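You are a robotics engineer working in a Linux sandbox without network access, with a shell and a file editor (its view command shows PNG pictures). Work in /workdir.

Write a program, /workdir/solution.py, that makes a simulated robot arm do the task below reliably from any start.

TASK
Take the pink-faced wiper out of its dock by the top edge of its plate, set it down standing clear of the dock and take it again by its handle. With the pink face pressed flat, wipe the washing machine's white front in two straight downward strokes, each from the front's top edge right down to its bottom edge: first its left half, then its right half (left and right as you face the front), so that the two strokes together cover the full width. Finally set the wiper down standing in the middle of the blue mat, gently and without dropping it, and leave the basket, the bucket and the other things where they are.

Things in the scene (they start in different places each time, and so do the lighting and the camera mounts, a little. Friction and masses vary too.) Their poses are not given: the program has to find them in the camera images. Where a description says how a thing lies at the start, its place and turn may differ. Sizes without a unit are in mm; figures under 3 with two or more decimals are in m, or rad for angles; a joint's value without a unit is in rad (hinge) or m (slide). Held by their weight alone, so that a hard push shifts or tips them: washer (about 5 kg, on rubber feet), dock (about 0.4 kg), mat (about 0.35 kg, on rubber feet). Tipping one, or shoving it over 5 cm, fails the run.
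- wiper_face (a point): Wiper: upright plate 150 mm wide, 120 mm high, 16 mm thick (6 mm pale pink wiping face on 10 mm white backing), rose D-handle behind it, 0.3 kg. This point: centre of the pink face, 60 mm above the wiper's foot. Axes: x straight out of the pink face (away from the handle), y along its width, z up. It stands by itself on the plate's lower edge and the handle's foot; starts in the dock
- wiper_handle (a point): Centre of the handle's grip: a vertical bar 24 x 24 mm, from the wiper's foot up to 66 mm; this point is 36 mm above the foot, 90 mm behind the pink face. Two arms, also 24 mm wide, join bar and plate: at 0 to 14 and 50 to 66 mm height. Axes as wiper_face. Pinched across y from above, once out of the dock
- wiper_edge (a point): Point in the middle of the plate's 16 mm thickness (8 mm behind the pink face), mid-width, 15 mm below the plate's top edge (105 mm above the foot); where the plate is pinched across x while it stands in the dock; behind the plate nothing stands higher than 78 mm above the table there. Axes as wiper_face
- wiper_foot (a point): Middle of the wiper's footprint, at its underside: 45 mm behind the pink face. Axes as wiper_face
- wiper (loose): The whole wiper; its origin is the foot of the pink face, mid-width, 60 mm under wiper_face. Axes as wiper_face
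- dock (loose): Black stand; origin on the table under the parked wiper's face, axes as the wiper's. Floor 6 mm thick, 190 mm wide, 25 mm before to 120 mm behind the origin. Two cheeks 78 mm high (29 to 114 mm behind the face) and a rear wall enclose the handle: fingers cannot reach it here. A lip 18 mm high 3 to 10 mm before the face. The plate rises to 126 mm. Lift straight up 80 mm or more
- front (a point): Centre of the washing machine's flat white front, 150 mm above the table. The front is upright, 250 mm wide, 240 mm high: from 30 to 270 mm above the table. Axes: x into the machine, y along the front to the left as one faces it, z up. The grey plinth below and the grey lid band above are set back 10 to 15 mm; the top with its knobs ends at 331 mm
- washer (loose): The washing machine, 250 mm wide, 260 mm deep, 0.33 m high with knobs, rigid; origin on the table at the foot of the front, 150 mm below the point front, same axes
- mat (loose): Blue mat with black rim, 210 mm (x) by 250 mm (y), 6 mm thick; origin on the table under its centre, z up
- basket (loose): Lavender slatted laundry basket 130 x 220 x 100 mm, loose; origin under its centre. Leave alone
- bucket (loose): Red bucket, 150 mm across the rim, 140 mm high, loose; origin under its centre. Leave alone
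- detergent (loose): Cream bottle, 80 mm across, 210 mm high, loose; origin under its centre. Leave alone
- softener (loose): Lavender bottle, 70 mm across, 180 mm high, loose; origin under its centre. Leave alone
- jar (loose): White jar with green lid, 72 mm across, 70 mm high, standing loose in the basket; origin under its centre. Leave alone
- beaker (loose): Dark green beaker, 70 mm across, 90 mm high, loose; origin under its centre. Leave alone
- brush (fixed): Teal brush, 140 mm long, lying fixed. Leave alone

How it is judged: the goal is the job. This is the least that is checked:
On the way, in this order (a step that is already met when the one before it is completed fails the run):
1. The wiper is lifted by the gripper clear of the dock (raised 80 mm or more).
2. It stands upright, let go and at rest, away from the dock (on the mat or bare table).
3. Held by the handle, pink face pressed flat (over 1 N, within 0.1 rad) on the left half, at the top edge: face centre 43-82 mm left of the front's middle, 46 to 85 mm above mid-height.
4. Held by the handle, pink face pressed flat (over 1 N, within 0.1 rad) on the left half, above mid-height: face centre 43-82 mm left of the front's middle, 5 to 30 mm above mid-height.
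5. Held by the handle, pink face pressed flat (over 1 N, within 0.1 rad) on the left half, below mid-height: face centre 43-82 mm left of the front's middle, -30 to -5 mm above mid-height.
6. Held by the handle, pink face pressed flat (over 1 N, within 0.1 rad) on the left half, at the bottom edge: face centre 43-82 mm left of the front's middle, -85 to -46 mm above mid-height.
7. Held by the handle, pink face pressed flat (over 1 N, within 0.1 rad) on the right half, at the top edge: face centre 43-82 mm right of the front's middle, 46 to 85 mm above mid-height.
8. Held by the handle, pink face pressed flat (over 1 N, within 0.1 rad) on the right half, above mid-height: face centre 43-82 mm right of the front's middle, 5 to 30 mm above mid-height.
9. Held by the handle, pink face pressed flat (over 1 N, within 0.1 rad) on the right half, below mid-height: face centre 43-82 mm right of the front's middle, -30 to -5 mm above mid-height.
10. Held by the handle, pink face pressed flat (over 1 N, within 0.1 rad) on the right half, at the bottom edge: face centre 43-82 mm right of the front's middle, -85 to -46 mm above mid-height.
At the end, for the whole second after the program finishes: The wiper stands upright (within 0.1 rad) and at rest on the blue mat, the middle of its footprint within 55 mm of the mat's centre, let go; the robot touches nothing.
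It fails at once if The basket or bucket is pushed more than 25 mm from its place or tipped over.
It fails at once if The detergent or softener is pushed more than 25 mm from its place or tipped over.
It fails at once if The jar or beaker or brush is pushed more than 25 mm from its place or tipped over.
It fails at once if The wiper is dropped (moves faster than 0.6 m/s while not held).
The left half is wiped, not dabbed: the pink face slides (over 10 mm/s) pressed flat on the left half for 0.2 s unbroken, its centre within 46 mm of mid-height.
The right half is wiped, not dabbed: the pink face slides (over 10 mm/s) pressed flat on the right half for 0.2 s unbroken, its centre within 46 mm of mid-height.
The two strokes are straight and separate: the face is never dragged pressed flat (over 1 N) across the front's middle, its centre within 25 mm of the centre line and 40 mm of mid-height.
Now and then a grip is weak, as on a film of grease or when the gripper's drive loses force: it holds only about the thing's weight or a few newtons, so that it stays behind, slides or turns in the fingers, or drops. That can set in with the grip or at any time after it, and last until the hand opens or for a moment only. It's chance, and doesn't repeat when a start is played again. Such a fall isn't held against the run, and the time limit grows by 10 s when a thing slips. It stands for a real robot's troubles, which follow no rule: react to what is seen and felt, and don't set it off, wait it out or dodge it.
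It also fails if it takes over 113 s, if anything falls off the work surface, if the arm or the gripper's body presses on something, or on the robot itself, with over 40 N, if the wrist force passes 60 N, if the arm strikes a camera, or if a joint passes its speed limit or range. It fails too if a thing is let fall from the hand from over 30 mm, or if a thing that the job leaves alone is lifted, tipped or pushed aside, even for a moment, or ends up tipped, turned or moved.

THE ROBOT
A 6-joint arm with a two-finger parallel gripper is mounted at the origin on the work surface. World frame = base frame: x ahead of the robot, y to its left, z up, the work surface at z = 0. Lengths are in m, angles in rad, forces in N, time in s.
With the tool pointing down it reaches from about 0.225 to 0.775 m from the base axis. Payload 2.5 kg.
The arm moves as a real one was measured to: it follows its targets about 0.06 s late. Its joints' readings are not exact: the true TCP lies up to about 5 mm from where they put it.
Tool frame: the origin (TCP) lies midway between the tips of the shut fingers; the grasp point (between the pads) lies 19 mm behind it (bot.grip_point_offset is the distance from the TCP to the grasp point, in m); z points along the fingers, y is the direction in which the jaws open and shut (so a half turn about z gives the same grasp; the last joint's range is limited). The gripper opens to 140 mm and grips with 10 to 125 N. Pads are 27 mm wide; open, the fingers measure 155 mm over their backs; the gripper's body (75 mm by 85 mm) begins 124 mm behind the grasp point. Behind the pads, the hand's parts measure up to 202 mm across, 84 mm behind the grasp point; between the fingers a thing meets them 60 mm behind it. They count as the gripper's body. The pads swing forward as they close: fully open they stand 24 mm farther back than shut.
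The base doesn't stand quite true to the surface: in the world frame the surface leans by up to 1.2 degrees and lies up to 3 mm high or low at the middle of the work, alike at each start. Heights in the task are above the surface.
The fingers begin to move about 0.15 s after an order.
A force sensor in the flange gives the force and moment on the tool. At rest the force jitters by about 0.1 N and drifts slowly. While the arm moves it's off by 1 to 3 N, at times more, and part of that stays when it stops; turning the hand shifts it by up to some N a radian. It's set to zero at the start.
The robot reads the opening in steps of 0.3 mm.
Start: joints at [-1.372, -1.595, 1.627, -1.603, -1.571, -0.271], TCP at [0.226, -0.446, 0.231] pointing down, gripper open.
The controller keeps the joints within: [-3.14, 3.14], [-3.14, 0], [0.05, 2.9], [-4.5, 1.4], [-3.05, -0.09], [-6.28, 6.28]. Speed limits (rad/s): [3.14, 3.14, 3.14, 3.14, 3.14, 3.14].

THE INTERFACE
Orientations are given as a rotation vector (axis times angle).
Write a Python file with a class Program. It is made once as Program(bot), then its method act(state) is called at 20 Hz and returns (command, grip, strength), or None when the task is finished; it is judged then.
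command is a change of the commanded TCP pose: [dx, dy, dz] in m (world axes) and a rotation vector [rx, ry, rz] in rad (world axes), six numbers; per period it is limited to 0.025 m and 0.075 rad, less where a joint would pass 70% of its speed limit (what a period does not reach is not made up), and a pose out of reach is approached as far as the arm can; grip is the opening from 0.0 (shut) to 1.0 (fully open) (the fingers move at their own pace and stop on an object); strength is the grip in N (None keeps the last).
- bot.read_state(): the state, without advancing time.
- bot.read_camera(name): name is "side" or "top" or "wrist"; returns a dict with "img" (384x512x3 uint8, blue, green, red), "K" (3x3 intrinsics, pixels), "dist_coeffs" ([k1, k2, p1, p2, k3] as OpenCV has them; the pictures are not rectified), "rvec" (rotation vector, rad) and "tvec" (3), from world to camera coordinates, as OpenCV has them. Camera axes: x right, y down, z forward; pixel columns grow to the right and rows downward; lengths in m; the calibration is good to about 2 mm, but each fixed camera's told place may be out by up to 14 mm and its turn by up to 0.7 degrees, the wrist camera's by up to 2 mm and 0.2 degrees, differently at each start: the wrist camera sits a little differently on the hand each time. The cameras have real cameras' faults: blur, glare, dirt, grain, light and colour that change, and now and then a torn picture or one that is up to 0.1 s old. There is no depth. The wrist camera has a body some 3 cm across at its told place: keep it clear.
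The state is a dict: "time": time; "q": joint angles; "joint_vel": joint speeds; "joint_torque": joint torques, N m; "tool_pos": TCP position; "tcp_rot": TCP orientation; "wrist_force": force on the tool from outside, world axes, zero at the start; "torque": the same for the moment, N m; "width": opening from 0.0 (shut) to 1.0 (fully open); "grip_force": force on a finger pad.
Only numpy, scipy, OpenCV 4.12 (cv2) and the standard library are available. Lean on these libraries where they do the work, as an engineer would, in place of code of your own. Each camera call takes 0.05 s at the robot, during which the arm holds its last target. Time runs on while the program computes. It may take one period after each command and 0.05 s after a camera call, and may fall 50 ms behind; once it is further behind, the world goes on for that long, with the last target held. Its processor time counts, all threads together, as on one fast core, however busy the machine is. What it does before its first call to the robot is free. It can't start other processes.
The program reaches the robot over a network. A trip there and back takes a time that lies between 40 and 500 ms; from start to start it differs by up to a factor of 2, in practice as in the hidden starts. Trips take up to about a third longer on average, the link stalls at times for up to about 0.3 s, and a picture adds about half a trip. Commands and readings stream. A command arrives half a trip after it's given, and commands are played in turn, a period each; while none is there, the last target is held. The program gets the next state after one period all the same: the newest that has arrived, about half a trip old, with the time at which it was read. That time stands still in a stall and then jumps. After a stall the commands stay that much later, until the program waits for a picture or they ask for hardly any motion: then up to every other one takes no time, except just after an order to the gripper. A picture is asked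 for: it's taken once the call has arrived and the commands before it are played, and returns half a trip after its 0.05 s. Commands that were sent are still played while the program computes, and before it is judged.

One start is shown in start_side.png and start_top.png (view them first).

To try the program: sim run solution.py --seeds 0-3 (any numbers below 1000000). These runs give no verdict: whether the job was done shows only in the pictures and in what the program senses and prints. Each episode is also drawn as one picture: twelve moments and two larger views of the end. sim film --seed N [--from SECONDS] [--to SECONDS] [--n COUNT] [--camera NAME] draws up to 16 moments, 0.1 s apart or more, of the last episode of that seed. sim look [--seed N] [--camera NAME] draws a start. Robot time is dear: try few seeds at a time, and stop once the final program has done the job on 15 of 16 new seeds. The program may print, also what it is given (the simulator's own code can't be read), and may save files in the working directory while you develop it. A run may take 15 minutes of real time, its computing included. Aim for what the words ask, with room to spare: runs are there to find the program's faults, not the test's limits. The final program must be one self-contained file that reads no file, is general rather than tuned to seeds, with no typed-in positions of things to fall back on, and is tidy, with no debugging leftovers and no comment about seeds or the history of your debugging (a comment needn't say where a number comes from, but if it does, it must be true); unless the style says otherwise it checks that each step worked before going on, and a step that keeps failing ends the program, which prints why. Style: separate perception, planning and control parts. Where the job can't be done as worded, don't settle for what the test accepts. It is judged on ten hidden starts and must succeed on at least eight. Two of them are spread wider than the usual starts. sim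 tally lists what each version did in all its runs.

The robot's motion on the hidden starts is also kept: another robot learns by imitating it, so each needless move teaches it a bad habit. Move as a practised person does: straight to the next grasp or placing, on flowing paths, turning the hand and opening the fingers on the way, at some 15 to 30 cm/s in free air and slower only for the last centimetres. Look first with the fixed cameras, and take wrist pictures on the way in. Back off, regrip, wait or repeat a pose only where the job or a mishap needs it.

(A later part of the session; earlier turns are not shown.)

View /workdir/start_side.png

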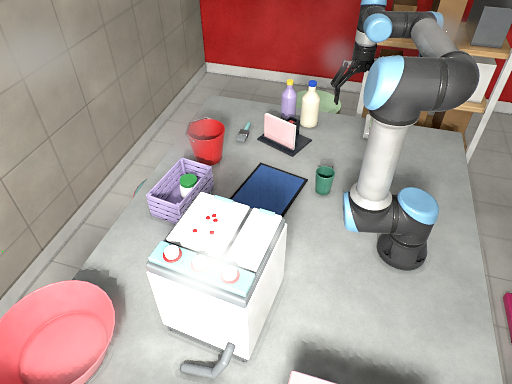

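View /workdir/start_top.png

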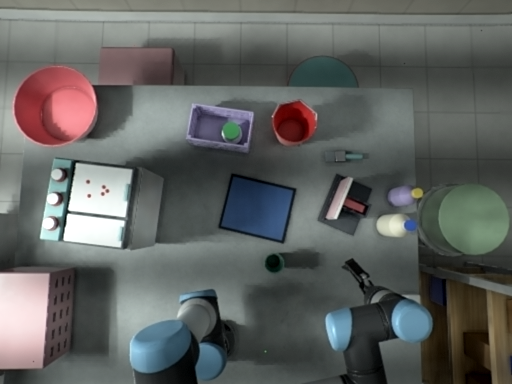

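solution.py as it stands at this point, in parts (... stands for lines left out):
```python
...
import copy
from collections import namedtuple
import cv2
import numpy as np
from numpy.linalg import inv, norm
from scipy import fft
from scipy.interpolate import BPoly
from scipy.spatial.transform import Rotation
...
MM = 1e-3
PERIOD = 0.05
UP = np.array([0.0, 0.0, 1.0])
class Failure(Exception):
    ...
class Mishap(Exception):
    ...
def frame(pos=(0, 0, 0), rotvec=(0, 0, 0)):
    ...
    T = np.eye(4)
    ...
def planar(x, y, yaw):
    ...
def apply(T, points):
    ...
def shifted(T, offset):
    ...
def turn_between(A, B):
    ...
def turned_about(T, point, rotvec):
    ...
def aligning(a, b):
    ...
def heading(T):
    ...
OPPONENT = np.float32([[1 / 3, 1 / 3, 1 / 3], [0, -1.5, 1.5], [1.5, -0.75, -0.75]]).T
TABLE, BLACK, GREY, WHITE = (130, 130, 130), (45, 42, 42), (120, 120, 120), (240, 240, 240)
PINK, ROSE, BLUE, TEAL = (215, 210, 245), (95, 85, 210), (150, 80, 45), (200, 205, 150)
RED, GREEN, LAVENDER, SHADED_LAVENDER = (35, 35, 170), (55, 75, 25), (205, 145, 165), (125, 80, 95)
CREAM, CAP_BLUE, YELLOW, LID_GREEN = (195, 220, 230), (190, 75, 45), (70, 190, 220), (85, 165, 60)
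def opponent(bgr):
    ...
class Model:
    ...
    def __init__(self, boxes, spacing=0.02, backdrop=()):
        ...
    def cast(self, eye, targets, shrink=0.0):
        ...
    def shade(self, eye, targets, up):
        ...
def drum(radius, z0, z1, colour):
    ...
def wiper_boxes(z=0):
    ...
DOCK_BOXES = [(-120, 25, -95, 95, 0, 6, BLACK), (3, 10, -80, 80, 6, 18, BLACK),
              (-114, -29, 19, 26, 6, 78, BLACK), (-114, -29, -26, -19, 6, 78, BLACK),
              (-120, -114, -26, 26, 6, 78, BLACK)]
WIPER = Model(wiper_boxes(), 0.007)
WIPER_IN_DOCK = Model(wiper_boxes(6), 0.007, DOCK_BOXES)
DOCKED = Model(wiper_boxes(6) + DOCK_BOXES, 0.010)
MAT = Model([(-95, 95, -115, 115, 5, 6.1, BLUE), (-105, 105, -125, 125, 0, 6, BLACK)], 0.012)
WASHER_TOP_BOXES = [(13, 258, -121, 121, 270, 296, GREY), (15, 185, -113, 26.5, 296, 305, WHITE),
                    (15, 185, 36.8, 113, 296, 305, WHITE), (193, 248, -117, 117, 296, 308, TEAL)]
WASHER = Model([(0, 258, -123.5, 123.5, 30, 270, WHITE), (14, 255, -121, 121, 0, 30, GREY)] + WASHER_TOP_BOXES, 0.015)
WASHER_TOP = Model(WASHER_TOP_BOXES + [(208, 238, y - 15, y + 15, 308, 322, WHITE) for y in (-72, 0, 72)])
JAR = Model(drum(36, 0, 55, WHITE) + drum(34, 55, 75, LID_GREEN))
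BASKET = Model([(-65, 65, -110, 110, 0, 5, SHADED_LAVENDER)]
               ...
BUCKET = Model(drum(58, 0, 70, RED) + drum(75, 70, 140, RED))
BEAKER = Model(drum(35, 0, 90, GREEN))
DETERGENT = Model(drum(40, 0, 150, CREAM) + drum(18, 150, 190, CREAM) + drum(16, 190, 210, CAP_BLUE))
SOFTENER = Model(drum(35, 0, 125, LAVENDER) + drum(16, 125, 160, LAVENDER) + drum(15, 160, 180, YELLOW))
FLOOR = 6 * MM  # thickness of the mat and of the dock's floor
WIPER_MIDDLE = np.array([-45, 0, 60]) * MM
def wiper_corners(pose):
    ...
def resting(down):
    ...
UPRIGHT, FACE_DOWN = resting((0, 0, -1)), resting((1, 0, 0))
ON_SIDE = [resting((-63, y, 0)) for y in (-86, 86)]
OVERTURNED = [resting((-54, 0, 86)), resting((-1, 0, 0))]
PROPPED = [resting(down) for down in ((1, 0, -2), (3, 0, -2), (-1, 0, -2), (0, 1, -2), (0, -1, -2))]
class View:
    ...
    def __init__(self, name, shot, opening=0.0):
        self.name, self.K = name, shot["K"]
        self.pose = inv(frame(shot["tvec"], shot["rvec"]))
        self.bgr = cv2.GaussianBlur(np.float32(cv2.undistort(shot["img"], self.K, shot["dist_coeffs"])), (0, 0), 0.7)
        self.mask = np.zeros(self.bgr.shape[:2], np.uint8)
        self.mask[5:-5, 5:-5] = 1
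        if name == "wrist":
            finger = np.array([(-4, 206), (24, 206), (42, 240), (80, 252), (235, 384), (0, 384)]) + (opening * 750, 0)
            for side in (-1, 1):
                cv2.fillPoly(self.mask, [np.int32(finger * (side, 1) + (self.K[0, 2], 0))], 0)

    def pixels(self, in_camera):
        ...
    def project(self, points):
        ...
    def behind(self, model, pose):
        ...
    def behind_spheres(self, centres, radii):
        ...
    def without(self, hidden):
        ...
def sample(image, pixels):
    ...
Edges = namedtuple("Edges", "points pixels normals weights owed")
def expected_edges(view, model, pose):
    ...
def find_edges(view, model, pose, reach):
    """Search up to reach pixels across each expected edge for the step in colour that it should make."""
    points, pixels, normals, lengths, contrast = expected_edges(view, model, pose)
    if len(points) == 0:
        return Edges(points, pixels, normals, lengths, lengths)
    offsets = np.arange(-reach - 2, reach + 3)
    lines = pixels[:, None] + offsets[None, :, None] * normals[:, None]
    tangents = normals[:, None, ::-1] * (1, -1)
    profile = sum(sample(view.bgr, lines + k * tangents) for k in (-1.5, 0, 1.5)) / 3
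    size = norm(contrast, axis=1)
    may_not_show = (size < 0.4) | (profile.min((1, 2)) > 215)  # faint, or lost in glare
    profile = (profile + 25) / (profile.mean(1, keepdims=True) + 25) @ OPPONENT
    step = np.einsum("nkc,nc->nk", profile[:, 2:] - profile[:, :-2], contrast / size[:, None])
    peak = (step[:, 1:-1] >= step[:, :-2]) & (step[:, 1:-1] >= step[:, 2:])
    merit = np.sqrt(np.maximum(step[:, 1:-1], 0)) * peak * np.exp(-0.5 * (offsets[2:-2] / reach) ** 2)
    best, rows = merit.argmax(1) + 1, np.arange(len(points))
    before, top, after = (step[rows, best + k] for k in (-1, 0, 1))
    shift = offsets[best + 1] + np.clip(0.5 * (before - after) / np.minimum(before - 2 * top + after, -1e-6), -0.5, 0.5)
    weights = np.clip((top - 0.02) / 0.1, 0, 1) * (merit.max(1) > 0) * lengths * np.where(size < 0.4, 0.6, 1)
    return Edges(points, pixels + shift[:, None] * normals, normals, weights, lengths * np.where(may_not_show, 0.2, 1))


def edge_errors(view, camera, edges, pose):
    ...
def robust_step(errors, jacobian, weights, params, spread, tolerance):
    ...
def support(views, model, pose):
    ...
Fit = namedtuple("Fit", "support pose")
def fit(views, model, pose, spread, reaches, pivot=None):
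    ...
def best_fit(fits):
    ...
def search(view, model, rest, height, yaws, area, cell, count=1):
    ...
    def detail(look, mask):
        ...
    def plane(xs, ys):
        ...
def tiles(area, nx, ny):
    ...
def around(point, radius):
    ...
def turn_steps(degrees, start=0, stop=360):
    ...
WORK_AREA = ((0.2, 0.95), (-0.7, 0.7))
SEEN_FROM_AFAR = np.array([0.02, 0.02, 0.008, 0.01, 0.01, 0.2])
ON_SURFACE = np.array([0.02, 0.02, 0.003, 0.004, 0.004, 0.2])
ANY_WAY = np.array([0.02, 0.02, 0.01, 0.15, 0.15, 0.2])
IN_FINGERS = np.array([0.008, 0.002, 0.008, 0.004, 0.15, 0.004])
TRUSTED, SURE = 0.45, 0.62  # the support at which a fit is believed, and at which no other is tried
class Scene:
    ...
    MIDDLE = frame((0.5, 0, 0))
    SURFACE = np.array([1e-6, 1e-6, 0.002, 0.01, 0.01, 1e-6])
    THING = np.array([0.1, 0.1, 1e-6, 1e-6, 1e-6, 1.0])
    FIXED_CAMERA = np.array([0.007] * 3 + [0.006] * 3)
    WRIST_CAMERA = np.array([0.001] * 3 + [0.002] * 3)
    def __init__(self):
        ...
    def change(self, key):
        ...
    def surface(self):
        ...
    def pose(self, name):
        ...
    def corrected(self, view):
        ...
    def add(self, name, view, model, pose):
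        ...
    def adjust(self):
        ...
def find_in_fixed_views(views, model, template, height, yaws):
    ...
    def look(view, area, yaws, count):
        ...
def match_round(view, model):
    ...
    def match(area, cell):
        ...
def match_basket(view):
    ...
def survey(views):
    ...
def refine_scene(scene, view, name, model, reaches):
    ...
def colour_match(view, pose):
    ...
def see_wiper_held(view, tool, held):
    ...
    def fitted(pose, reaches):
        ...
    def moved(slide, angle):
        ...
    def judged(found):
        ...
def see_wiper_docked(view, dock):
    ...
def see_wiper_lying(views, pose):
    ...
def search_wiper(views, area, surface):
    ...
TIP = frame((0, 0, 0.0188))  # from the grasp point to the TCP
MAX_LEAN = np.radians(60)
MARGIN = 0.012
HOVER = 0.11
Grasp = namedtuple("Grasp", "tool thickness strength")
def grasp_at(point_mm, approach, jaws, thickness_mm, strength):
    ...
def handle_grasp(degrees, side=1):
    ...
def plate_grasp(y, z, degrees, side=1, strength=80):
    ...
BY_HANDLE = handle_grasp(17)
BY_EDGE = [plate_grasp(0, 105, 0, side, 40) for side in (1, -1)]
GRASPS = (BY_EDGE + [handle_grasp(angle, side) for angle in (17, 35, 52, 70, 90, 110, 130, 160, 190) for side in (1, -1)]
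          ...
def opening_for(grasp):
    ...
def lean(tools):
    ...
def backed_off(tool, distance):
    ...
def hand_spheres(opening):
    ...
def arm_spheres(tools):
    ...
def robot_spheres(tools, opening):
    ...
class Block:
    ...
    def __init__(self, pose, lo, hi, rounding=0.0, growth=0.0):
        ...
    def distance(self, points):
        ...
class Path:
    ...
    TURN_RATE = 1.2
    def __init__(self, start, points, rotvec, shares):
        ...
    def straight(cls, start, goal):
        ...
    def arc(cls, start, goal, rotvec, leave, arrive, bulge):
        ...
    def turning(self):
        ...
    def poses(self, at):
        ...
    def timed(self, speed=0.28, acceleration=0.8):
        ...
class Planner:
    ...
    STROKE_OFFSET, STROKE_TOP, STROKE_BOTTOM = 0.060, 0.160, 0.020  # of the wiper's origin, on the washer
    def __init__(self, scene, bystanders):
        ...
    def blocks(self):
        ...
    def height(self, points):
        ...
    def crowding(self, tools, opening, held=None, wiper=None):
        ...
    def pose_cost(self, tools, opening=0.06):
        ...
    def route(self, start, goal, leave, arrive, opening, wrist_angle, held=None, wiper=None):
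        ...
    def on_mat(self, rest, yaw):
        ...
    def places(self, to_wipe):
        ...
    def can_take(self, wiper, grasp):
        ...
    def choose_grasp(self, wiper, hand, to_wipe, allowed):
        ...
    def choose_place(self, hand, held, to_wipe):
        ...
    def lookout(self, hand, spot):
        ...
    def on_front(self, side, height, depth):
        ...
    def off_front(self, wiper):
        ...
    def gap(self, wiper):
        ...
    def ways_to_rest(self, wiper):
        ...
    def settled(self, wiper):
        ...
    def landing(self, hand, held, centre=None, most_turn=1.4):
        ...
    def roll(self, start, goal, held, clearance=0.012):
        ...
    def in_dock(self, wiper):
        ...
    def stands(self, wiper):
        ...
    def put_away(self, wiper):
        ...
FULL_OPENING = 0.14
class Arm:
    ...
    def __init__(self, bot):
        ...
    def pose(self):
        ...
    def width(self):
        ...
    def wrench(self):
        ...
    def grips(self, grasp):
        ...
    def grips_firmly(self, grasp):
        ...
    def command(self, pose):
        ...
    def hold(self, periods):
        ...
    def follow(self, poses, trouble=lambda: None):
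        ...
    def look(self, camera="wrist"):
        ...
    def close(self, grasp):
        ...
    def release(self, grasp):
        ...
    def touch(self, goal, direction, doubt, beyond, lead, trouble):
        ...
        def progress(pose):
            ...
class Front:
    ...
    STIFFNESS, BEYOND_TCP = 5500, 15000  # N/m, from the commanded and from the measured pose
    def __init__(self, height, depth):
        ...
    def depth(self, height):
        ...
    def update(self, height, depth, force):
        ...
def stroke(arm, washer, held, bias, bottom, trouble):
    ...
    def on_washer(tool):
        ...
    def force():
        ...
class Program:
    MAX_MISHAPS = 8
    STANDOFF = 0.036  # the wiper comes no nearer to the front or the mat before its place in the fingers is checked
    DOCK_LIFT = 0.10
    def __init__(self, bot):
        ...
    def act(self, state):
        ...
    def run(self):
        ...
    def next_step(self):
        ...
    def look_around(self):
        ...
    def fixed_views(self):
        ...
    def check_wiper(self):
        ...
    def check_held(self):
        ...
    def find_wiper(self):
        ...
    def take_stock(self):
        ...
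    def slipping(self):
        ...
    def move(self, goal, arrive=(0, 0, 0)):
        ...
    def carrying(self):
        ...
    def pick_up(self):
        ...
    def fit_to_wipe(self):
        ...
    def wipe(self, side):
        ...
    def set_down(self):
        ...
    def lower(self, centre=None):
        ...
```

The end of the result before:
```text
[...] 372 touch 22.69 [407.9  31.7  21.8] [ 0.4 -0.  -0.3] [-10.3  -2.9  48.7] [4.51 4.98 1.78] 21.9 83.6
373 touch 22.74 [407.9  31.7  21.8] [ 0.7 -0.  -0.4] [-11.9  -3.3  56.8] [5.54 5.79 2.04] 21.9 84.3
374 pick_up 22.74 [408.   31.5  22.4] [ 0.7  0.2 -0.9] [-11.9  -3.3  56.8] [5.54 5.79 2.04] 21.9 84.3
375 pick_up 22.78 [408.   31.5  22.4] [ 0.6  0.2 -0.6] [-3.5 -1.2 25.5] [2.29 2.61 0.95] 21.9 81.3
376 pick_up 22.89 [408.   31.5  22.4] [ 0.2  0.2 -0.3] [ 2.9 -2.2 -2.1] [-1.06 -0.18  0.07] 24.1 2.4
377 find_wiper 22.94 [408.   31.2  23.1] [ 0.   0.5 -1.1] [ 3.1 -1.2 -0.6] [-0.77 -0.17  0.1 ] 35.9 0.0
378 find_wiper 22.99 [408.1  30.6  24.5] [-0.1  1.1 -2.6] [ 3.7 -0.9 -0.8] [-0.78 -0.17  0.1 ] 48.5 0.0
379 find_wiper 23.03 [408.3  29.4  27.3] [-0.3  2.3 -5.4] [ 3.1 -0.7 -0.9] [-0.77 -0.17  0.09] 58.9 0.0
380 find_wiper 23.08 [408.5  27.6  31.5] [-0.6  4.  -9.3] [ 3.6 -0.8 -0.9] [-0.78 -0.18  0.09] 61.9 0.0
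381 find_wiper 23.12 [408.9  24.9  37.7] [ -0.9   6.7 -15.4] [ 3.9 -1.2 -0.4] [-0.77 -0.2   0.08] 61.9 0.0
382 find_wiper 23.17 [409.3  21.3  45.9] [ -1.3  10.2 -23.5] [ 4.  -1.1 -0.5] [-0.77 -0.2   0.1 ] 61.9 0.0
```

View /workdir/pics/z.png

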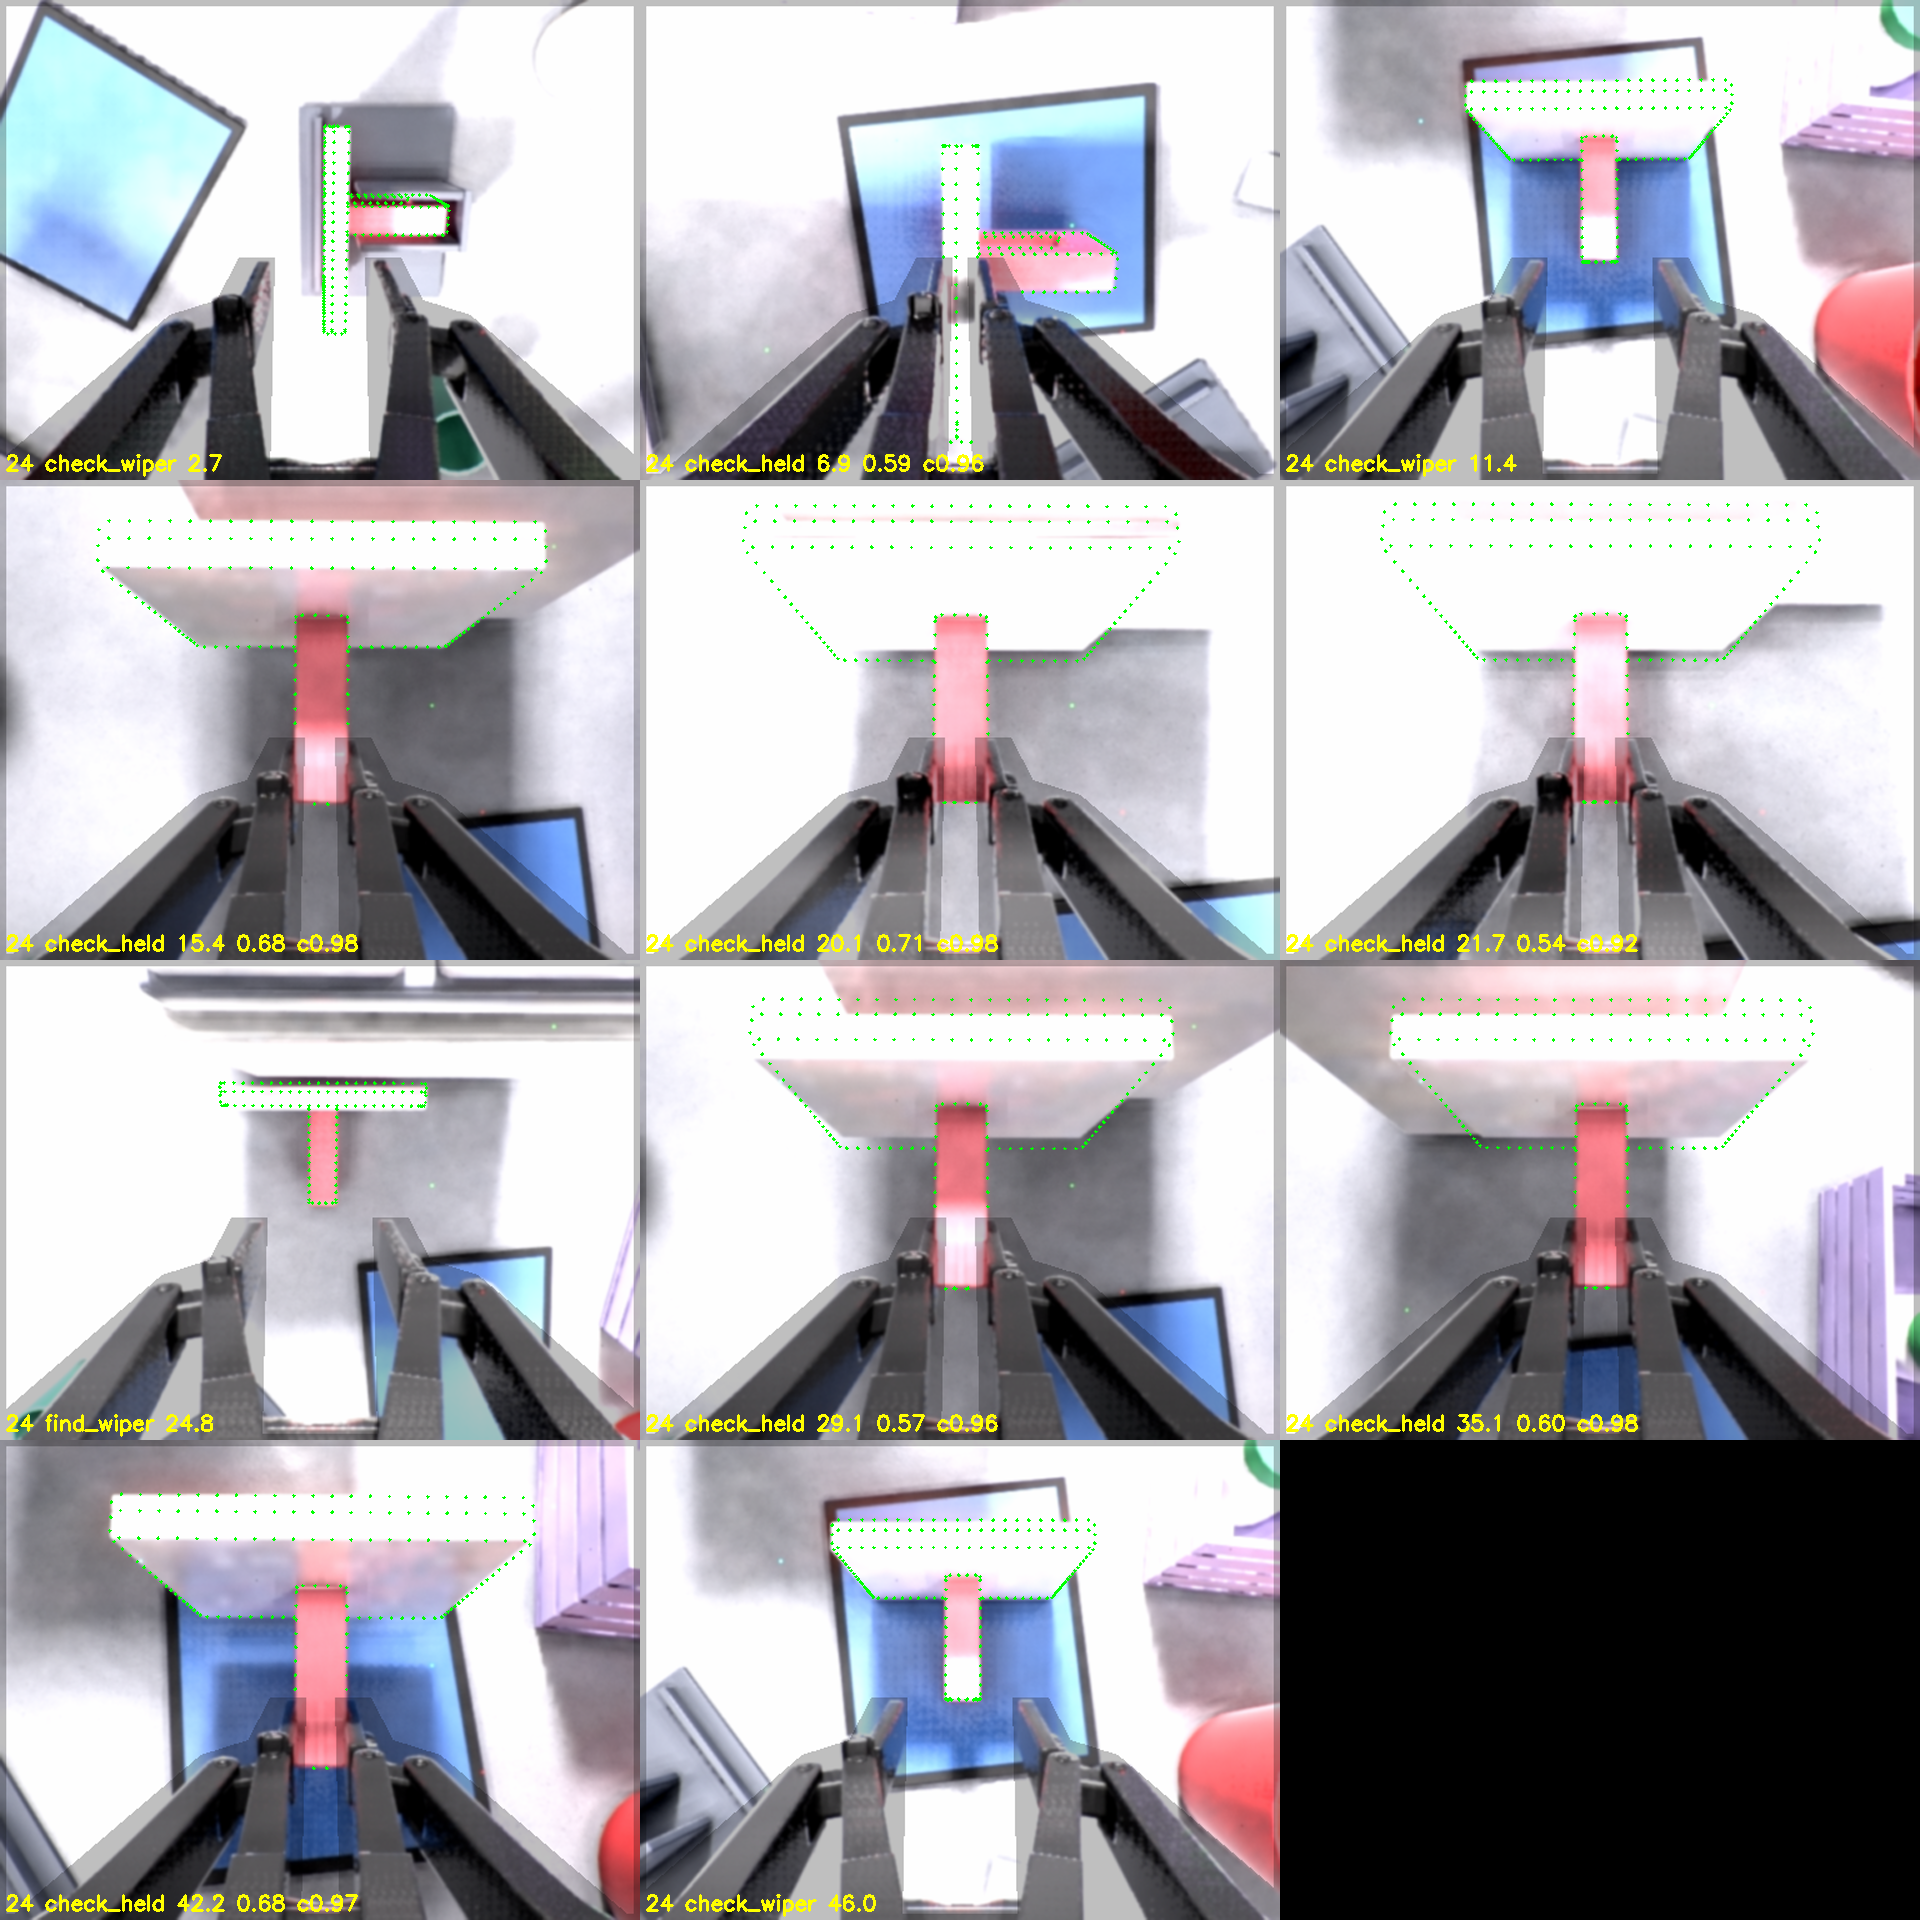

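```bash
cd /workdir && cat dev/viz.py; cat > dev/t10.py <<'E'
import sys;sys.path[:0]=['dev','.']
import solution as P,glob
from viz import *
np.set_printoptions(precision=2,suppress=True,linewidth=200)
def fitb(view,model,pose,spread,pivot=None):
    pivot=P.frame(P.apply(pose,model.centre)) if pivot is None else pivot
    start,params=P.inv(pivot)@pose,np.zeros(8);spread=np.r_[spread,2,2]
    for reach in (4,3,3):
        e=P.find_edges(view,model,pose,reach)
        a=P.sample(view.bgr,(e.pixels+3*e.normals)[None])[0];b=P.sample(view.bgr,(e.pixels-3*e.normals)[None])[0]
        sg=np.sign(a.mean(1)-b.mean(1));br=np.maximum(a.mean(1),b.mean(1))
        s=np.c_[sg*(br>243),sg*(br<=243)]
        for tol in (3,2,1.5):
            err,d=P.edge_errors(view,view.pose,e,pose)
            J=np.c_[d(pivot@P.frame(params[:3])),-s]
            params=P.robust_step(err-s@params[6:],J,e.weights,params,spread,tol)
            pose=pivot@P.frame(params[:3],params[3:6])@start
    return pose,params[6:],np.abs(s).T@e.weights
for f in sys.argv[1:]:
    log,sh=load(f)
    for i,x in enumerate(sh):
        if x[1]!='wrist':continue
        v=P.View(x[1],x[2],x[3]['width']*.14);nx=sh[min(i+1,len(sh)-1)][5]
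        tool=P.frame(x[3]['tool_pos'],x[3]['tcp_rot'])
        if x[5]['held'] is not None:
            g=P.see_wiper_held(v,tool,x[5]['held']);p0=tool@g.pose;p,b,n=fitb(v,P.WIPER,p0,P.IN_FINGERS,tool@P.inv(P.TIP))
        else:
            p0=nx['wiper'];p,b,n=fitb(v,P.WIPER,p0,np.array([.02,.02,.02,.004,.004,.2]))
        print(f,x[0],'%.1f'%x[3]['time'],'z %.1f'%(p0[2,3]*1e3),'d',(p-p0)[:3,3]*1e3,'b',b,'n',n.round(),'sat %.2f'%(v.bgr.min(2)>245).mean())
E
python3 dev/t10.py data/r20.pk data/r21.pk data/r23.pk data/r24.pk data/r27.pk data/r0.pk
```

```text
import cv2,numpy as np
def draw(P,view,items,scale=2,crop=None):
    im=cv2.resize(np.uint8(view.bgr)-np.uint8(view.bgr*.25*(view.mask==0)[...,None]),None,fx=scale,fy=scale,interpolation=cv2.INTER_CUBIC)
    allp=[]
    for m,T in items:
        p=P.expected_edges(view,m,T)[1];allp.append(p)
        for u in p: cv2.circle(im,tuple(np.int32(np.round(((u+.5)*scale-.5)*8))),11,(0,255,0),-1,shift=3)
    if crop:
        c=np.vstack(allp).mean(0)*scale if len(np.vstack(allp)) else (256*scale,192*scale)
        im=cv2.getRectSubPix(im,(crop,crop),(float(round(c[0])),float(round(c[1]))))
    return im
def grid(ims,n):
    while len(ims)%n: ims.append(ims[0]*0)
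    return np.vstack([np.hstack(ims[i:i+n]) for i in range(0,len(ims),n)])
def xyt(T): return np.array([T[0,3]*1e3,T[1,3]*1e3,np.degrees(np.arctan2(T[1,0],T[0,0]))]).round(1)
def load(f):
    import pickle
    log,shots=[],[]
    with open(f,'rb') as h:
        try:
            while 1:
                k,v=pickle.load(h)
                if not isinstance(k,str): return k,v
                (log if k=='log' else shots).append(v)
        except Exception: pass
    return log,shots
data/r20.pk check_wiper 3.2 z 9.2 d [0.46 0.   1.96] b [-0.31 -0.05] n [ 3. 97.] sat 0.00
data/r20.pk check_held 7.5 z 40.3 d [0.28 0.19 0.54] b [-0.34 -0.07] n [46. 50.] sat 0.01
data/r20.pk check_wiper 12.2 z 6.1 d [ 0.    0.16 -0.17] b [-0.54  0.16] n [34. 91.] sat 0.00
data/r20.pk check_held 16.2 z 154.0 d [ 0.04 -0.05  0.39] b [-0.58 -0.04] n [62. 43.] sat 0.04
data/r20.pk check_held 22.3 z 154.9 d [ 0.04 -0.07  0.4 ] b [-0.65 -0.07] n [59. 47.] sat 0.04
data/r20.pk check_held 28.8 z 41.7 d [-0.01  0.12  0.39] b [-0.65  0.05] n [53. 41.] sat 0.04
data/r20.pk check_wiper 32.3 z 5.9 d [-1.2  -0.8   0.19] b [-0.52  0.27] n [42. 83.] sat 0.01
data/r21.pk check_wiper 2.8 z 8.5 d [-0.25  0.26  1.64] b [0.   0.01] n [  0. 120.] sat 0.00
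data/r21.pk check_held 7.2 z 38.7 d [ 0.39 -0.   -0.73] b [-0.08  0.72] n [49. 46.] sat 0.01
data/r21.pk check_wiper 12.1 z 6.4 d [-0.01 -0.31  1.47] b [ 0.   -0.37] n [  0. 130.] sat 0.00
data/r21.pk check_held 15.7 z 155.5 d [ 0.02 -0.13  0.13] b [-0.88 -0.07] n [46. 55.] sat 0.01
data/r21.pk check_held 22.0 z 157.2 d [ 0.   -0.06  0.41] b [-0.86 -0.  ] n [55. 53.] sat 0.03
data/r21.pk check_held 27.5 z 41.8 d [0.08 0.23 0.33] b [-0.67  0.3 ] n [64. 46.] sat 0.04
data/r21.pk check_wiper 30.7 z 5.7 d [-0.45 -1.57  2.13] b [-0.82  0.1 ] n [38. 92.] sat 0.00
data/r23.pk check_wiper 3.2 z 13.2 d [-0.16 -0.07  2.01] b [0.66 0.52] n [38. 16.] sat 0.48
data/r23.pk check_held 7.7 z 40.2 d [-0.77 -0.21 -2.73] b [1.14 0.27] n [34. 31.] sat 0.37
data/r23.pk check_wiper 11.8 z 9.7 d [-0.37  1.23 -3.33] b [0.89 1.16] n [36. 61.] sat 0.38
data/r23.pk check_held 15.6 z 152.6 d [ 0.05  0.3  -0.18] b [0.08 0.3 ] n [40. 36.] sat 0.10
data/r23.pk check_held 22.3 z 157.3 d [0.04 0.33 0.02] b [-0.01  0.37] n [45. 40.] sat 0.07
data/r23.pk check_held 28.1 z 41.7 d [ 0.06  0.3  -0.04] b [0.03 0.34] n [44. 40.] sat 0.09
data/r23.pk check_wiper 31.6 z 5.8 d [-0.89 -1.14  0.98] b [0.9  1.12] n [34. 61.] sat 0.39
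data/r24.pk check_wiper 2.7 z 13.9 d [-1.19  0.21  0.64] b [0.85 1.52] n [56. 16.] sat 0.48
data/r24.pk check_held 6.9 z 42.2 d [-0.76 -0.32 -2.33] b [1.08 0.2 ] n [21. 25.] sat 0.43
data/r24.pk check_wiper 11.4 z 10.6 d [-0.22  0.43 -1.04] b [0.48 0.49] n [33. 45.] sat 0.35
data/r24.pk check_held 15.4 z 151.3 d [-0.01  0.21 -0.81] b [0.78 0.13] n [23. 37.] sat 0.18
data/r24.pk check_held 20.1 z 50.7 d [ 0.03 -0.24  0.16] b [0.35 0.47] n [28. 30.] sat 0.56
data/r24.pk check_held 21.7 z 8.3 d [ 0.22 -0.85  0.52] b [0.34 1.27] n [16. 29.] sat 0.55
data/r24.pk find_wiper 24.8 z -4.5 d [ 1.09 -2.75 -1.88] b [0.83 1.02] n [41. 23.] sat 0.50
data/r24.pk check_held 29.1 z 142.5 d [-0.   -0.26 -1.51] b [2.05 0.  ] n [22. 38.] sat 0.35
data/r24.pk check_held 35.1 z 155.7 d [ 0.05 -0.1  -0.63] b [ 0.97 -0.2 ] n [22. 35.] sat 0.29
data/r24.pk check_held 42.2 z 44.0 d [-0.03  0.54 -0.96] b [0.97 0.46] n [22. 38.] sat 0.23
data/r24.pk check_wiper 46.0 z 6.2 d [ 0.08 -1.95  3.33] b [0.2 0.7] n [39. 38.] sat 0.37
data/r27.pk check_wiper 3.5 z 12.0 d [-0.38 -0.05  1.33] b [0.46 0.78] n [55. 18.] sat 0.10
data/r27.pk check_held 8.1 z 29.5 d [-1.84 -0.73 -3.85] b [0.83 0.26] n [31. 43.] sat 0.08
data/r27.pk check_wiper 13.2 z 5.0 d [-0.04  0.48 -0.88] b [0.44 0.31] n [40. 60.] sat 0.06
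data/r27.pk check_held 16.9 z 151.6 d [-0.03  0.09  0.56] b [-0.61  0.16] n [65. 34.] sat 0.06
data/r27.pk check_held 23.9 z 154.1 d [-0.02  0.06  0.52] b [-0.57  0.07] n [68. 40.] sat 0.06
data/r27.pk check_held 28.1 z -5.2 d [ 0.05 -0.09  0.58] b [-0.75 -0.  ] n [28. 72.] sat 0.13
data/r27.pk find_wiper 31.5 z -9.9 d [ 0.03 -0.29  1.65] b [-0.3  -0.03] n [18. 72.] sat 0.21
data/r27.pk check_held 36.5 z 150.2 d [0.03 0.1  0.28] b [-0.31  0.09] n [64. 41.] sat 0.05
data/r27.pk check_held 42.8 z 39.2 d [-0.05  0.22  0.42] b [-0.47  0.26] n [65. 42.] sat 0.05
data/r27.pk check_wiper 46.5 z 3.5 d [-0.39 -1.19  1.26] b [0.44 0.61] n [38. 62.] sat 0.22
data/r0.pk check_wiper 2.9 z 13.0 d [-0.98 -0.1   0.03] b [0.77 0.99] n [39. 21.] sat 0.59
data/r0.pk check_held 5.3 z 31.7 d [ 0.88 -0.13  2.06] b [-0.21  0.52] n [19. 23.] sat 0.61
data/r0.pk find_wiper 6.7 z 13.6 d [-0.04 -0.44  1.24] b [ 0.82 -0.1 ] n [33. 38.] sat 0.60
data/r0.pk check_held 11.6 z 38.1 d [-0.98 -0.13 -4.05] b [1.15 0.09] n [37. 18.] sat 0.60
data/r0.pk check_wiper 17.3 z 7.2 d [-0.05  0.87 -0.81] b [-0.12  0.94] n [38. 53.] sat 0.54
data/r0.pk check_held 19.6 z 13.5 d [ 0.17  0.41 -0.2 ] b [0.33 0.77] n [33. 21.] sat 0.58
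data/r0.pk check_held 20.6 z 5.7 d [ 0.06  0.34 -1.04] b [0.4  0.19] n [73. 17.] sat 0.53
data/r0.pk check_wiper 22.6 z 53.8 d [ -1.96   4.22 -12.  ] b [0.65 0.13] n [29.  3.] sat 0.53
data/r0.pk check_wiper 23.1 z 53.8 d [ -2.02   3.41 -10.16] b [0.73 0.04] n [29.  3.] sat 0.53
data/r0.pk find_wiper 24.0 z 53.8 d [ -2.39   2.55 -14.03] b [0.49 0.33] n [29.  4.] sat 0.52
data/r0.pk check_wiper 26.5 z 8.2 d [-0.01 -0.8  -4.44] b [0.84 0.74] n [114.  12.] sat 0.58
data/r0.pk check_held 29.9 z 40.7 d [-0.36 -0.62 -3.23] b [ 0.97 -0.71] n [131.   1.] sat 0.51
data/r0.pk check_wiper 33.3 z 9.9 d [-1.71 -2.48 -3.34] b [ 0.79 -0.1 ] n [70. 48.] sat 0.45
data/r0.pk check_held 38.1 z 38.9 d [ 0.18  2.05 -0.54] b [1.35 1.53] n [19. 23.] sat 0.55
data/r0.pk check_held 38.7 z 39.0 d [ 0.36  1.63 -0.66] b [1.05 0.89] n [19. 22.] sat 0.55
data/r0.pk check_held 39.4 z 38.8 d [ 0.05  1.89 -0.37] b [1.33 1.62] n [18. 22.] sat 0.55
data/r0.pk check_held 40.5 z 30.5 d [ 0.05  0.27 -0.56] b [-0.12  0.58] n [28. 10.] sat 0.57
data/r0.pk check_wiper 44.1 z 7.9 d [-0.18  0.86  0.1 ] b [-0.7   0.82] n [33. 56.] sat 0.47
data/r0.pk check_held 47.5 z 152.7 d [-0.    0.25 -0.16] b [0.62 0.15] n [13. 29.] sat 0.39
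data/r0.pk check_held 53.8 z 156.5 d [ 0.05  0.24 -0.56] b [0.64 0.19] n [17. 37.] sat 0.40
data/r0.pk check_held 59.5 z 39.2 d [ 0.1   0.32 -0.31] b [0.34 0.87] n [29. 21.] sat 0.57
data/r0.pk check_wiper 62.6 z 4.7 d [-1.27 -0.87  1.48] b [-0.23  0.94] n [36. 55.] sat 0.50
```

```bash
cd /workdir && python3 - <<'E'
s=open('solution.py').read()
s=s.replace("""        self.mask[5:-5, 5:-5] = 1
""","""        self.mask[5:-5, 5:-5] = 1
        self.spill = min(4 * np.mean(self.bgr[::4, ::4].min(2) > 245), 0.9)  # pixels by which glare swells what is bright
""")
s=s.replace("""    profile = (profile + 25) / (profile.mean(1, keepdims=True) + 25) @ OPPONENT
""","""    bright = profile.mean(2)
    profile = (profile + 25) / (profile.mean(1, keepdims=True) + 25) @ OPPONENT
""")
s=s.replace("""    weights = np.clip((top - 0.02) / 0.1""","""    behind, ahead = bright[rows, best - 1], bright[rows, best + 3]
    shift += view.spill * np.sign(ahead - behind) * np.clip((np.maximum(ahead, behind) - 150) / 70, 0, 1)
    weights = np.clip((top - 0.02) / 0.1""")
open('solution.py','w').write(s)
E
cat > dev/t11.py <<'E'
import sys;sys.path[:0]=['dev','.']
import solution as P,glob,pickle
from viz import *
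from multiprocessing import Pool
np.set_printoptions(precision=2,suppress=True,linewidth=200)
def job(a):
    f,x=a
    v=P.View(x[1],x[2],x[3]['width']*.14);tool=P.frame(x[3]['tool_pos'],x[3]['tcp_rot']);held=x[5]['held'];pivot=tool@P.inv(P.TIP)
    R=[]
    for ang in np.radians(np.arange(-15,16,3.)):
        for sl in np.arange(-.012,.025,.004):
            g=P.fit([v],P.WIPER,pivot@P.frame((0,0,sl),(0,ang,0))@P.TIP@held,P.IN_FINGERS,(5,3,2),pivot)
            e=P.find_edges(v,P.WIPER,g.pose,3);er,_=P.edge_errors(v,v.pose,e,g.pose);sh=(e.weights*np.exp(-.5*(er/1.5)**2)).sum()
            R.append((g.support*P.colour_match(v,g.pose),sh,g.pose))
    R.sort(key=lambda r:-r[0]);out=[]
    for r in R:
        if all(np.abs(P.wiper_corners(r[2])-P.wiper_corners(o[2])).max()>.004 for o in out): out.append(r)
    g=P.see_wiper_held(v,tool,held);err=np.abs(P.wiper_corners(tool@g.pose)-P.wiper_corners(out[0][2])).max()
    return '%s %.1f cur %.2f err %.1f | '%(f,x[3]['time'],g.support,err*1e3)+' | '.join('%.2f n%.0f a%.1f'%(r[0],r[1],np.degrees(P.turn_between(P.inv(tool)@r[2],held)[1])) for r in out[:3])
J=[(f,x) for f in sys.argv[1:] for x in load(f)[1] if x[1]=='wrist' and x[5]['held'] is not None and x[3]['width']>.05]
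for r in Pool(4).map(job,J):print(r)
E
time python3 dev/t11.py data/r23.pk data/r24.pk data/r27.pk data/r0.pk data/r26.pk
```

```text
data/r23.pk 7.7 cur 0.64 err 0.3 | 0.66 n53 a2.4 | 0.50 n51 a-4.0 | 0.49 n45 a5.9
data/r23.pk 15.6 cur 0.81 err 0.1 | 0.81 n71 a0.5 | 0.60 n51 a7.8 | 0.60 n62 a7.9
data/r23.pk 22.3 cur 0.86 err 0.2 | 0.86 n79 a-0.0 | 0.61 n53 a7.4 | 0.60 n63 a7.6
data/r23.pk 28.1 cur 0.81 err 0.1 | 0.82 n78 a0.0 | 0.59 n45 a-2.5 | 0.57 n61 a7.6
data/r24.pk 6.9 cur 0.64 err 0.1 | 0.64 n42 a2.5 | 0.48 n31 a5.6 | 0.46 n34 a-3.0
data/r24.pk 15.4 cur 0.69 err 0.0 | 0.69 n58 a-0.1 | 0.60 n59 a7.9 | 0.50 n27 a-2.7
data/r24.pk 20.1 cur 0.63 err 10.7 | 0.71 n55 a7.7 | 0.68 n48 a3.2 | 0.63 n40 a0.9
data/r24.pk 21.7 cur 0.59 err 0.4 | 0.60 n38 a-4.6 | 0.59 n43 a-0.2 | 0.56 n36 a-6.2
data/r24.pk 29.1 cur 0.58 err 11.3 | 0.60 n47 a1.9 | 0.58 n57 a8.6 | 0.54 n49 a3.9
data/r24.pk 35.1 cur 0.60 err 0.1 | 0.60 n55 a-0.2 | 0.60 n56 a1.4 | 0.56 n33 a-8.3
data/r24.pk 42.2 cur 0.70 err 0.1 | 0.70 n55 a-6.6 | 0.59 n54 a-0.1 | 0.55 n45 a-4.5
data/r27.pk 8.1 cur 0.67 err 1.4 | 0.68 n54 a1.0 | 0.51 n45 a-3.7 | 0.46 n42 a0.3
data/r27.pk 16.9 cur 0.91 err 0.0 | 0.91 n91 a0.3 | 0.74 n65 a3.6 | 0.61 n51 a9.6
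data/r27.pk 23.9 cur 0.94 err 0.0 | 0.94 n100 a0.0 | 0.62 n50 a-2.5 | 0.61 n64 a9.3
data/r27.pk 28.1 cur 0.81 err 47.7 | 0.38 n40 a6.6 | 0.38 n37 a8.7 | 0.37 n60 a-16.0
data/r27.pk 36.5 cur 0.94 err 0.0 | 0.94 n99 a3.8 | 0.78 n69 a8.0 | 0.69 n72 a4.9
data/r27.pk 42.8 cur 0.93 err 0.0 | 0.93 n101 a0.1 | 0.82 n78 a-1.6 | 0.78 n74 a3.9
data/r0.pk 11.6 cur 0.55 err 3.2 | 0.57 n54 a-0.7 | 0.55 n50 a2.0 | 0.52 n47 a0.4
data/r0.pk 19.6 cur 0.67 err 0.0 | 0.68 n50 a4.8 | 0.59 n47 a6.6 | 0.55 n36 a2.2
data/r0.pk 20.6 cur 0.83 err 8.9 | 0.53 n46 a36.6 | 0.35 n26 a26.1 | 0.32 n24 a28.2
data/r0.pk 29.9 cur 0.86 err 0.1 | 0.87 n131 a-0.1 | 0.82 n108 a-0.1 | 0.74 n42 a1.0
data/r0.pk 38.1 cur 0.44 err 0.2 | 0.44 n33 a-0.7 | 0.44 n31 a2.4 | 0.38 n27 a-2.0
data/r0.pk 38.7 cur 0.43 err 0.1 | 0.43 n32 a-0.8 | 0.42 n30 a1.9 | 0.38 n27 a-4.6
data/r0.pk 39.4 cur 0.43 err 10.2 | 0.43 n31 a2.4 | 0.43 n32 a-0.9 | 0.41 n30 a1.4
data/r0.pk 40.5 cur 0.45 err 5.5 | 0.47 n34 a2.1 | 0.45 n32 a3.9 | 0.44 n31 a5.3
data/r0.pk 47.5 cur 0.61 err 11.4 | 0.62 n52 a8.4 | 0.61 n42 a-0.1 | 0.60 n48 a9.8
data/r0.pk 53.8 cur 0.65 err 0.2 | 0.65 n49 a0.1 | 0.60 n54 a8.0 | 0.58 n50 a9.3
data/r0.pk 59.5 cur 0.68 err 0.0 | 0.68 n48 a0.0 | 0.60 n47 a7.8 | 0.59 n40 a2.1
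data/r26.pk 5.7 cur 0.65 err 21.6 | 0.75 n67 a7.2 | 0.71 n58 a6.5 | 0.69 n61 a1.1
data/r26.pk 18.9 cur 0.73 err 0.8 | 0.74 n53 a1.9 | 0.55 n44 a-4.3 | 0.42 n43 a1.1
data/r26.pk 26.4 cur 0.00 err 36.3 | 0.00 n2 a-10.5 | 0.00 n1 a-15.4 | 0.00 n4 a13.3
data/r26.pk 33.8 cur 0.82 err 0.6 | 0.86 n110 a0.4 | 0.45 n91 a-0.9 | 0.37 n29 a1.2
data/r26.pk 42.8 cur 0.78 err 0.3 | 0.79 n76 a0.1 | 0.70 n61 a14.4 | 0.69 n52 a9.8
data/r26.pk 50.1 cur 0.89 err 0.0 | 0.89 n90 a3.5 | 0.71 n63 a7.2 | 0.58 n61 a8.5
data/r26.pk 51.9 cur 0.91 err 0.0 | 0.91 n91 a0.1 | 0.70 n60 a5.6 | 0.60 n63 a5.4
data/r26.pk 58.7 cur 0.85 err 0.0 | 0.85 n78 a-0.0 | 0.69 n56 a5.2 | 0.59 n58 a5.3
data/r26.pk 64.5 cur 0.91 err 0.7 | 0.92 n94 a0.4 | 0.59 n65 a4.3 | 0.57 n42 a-2.3

real	0m31.120s
user	1m55.544s
sys	0m0.619s
```

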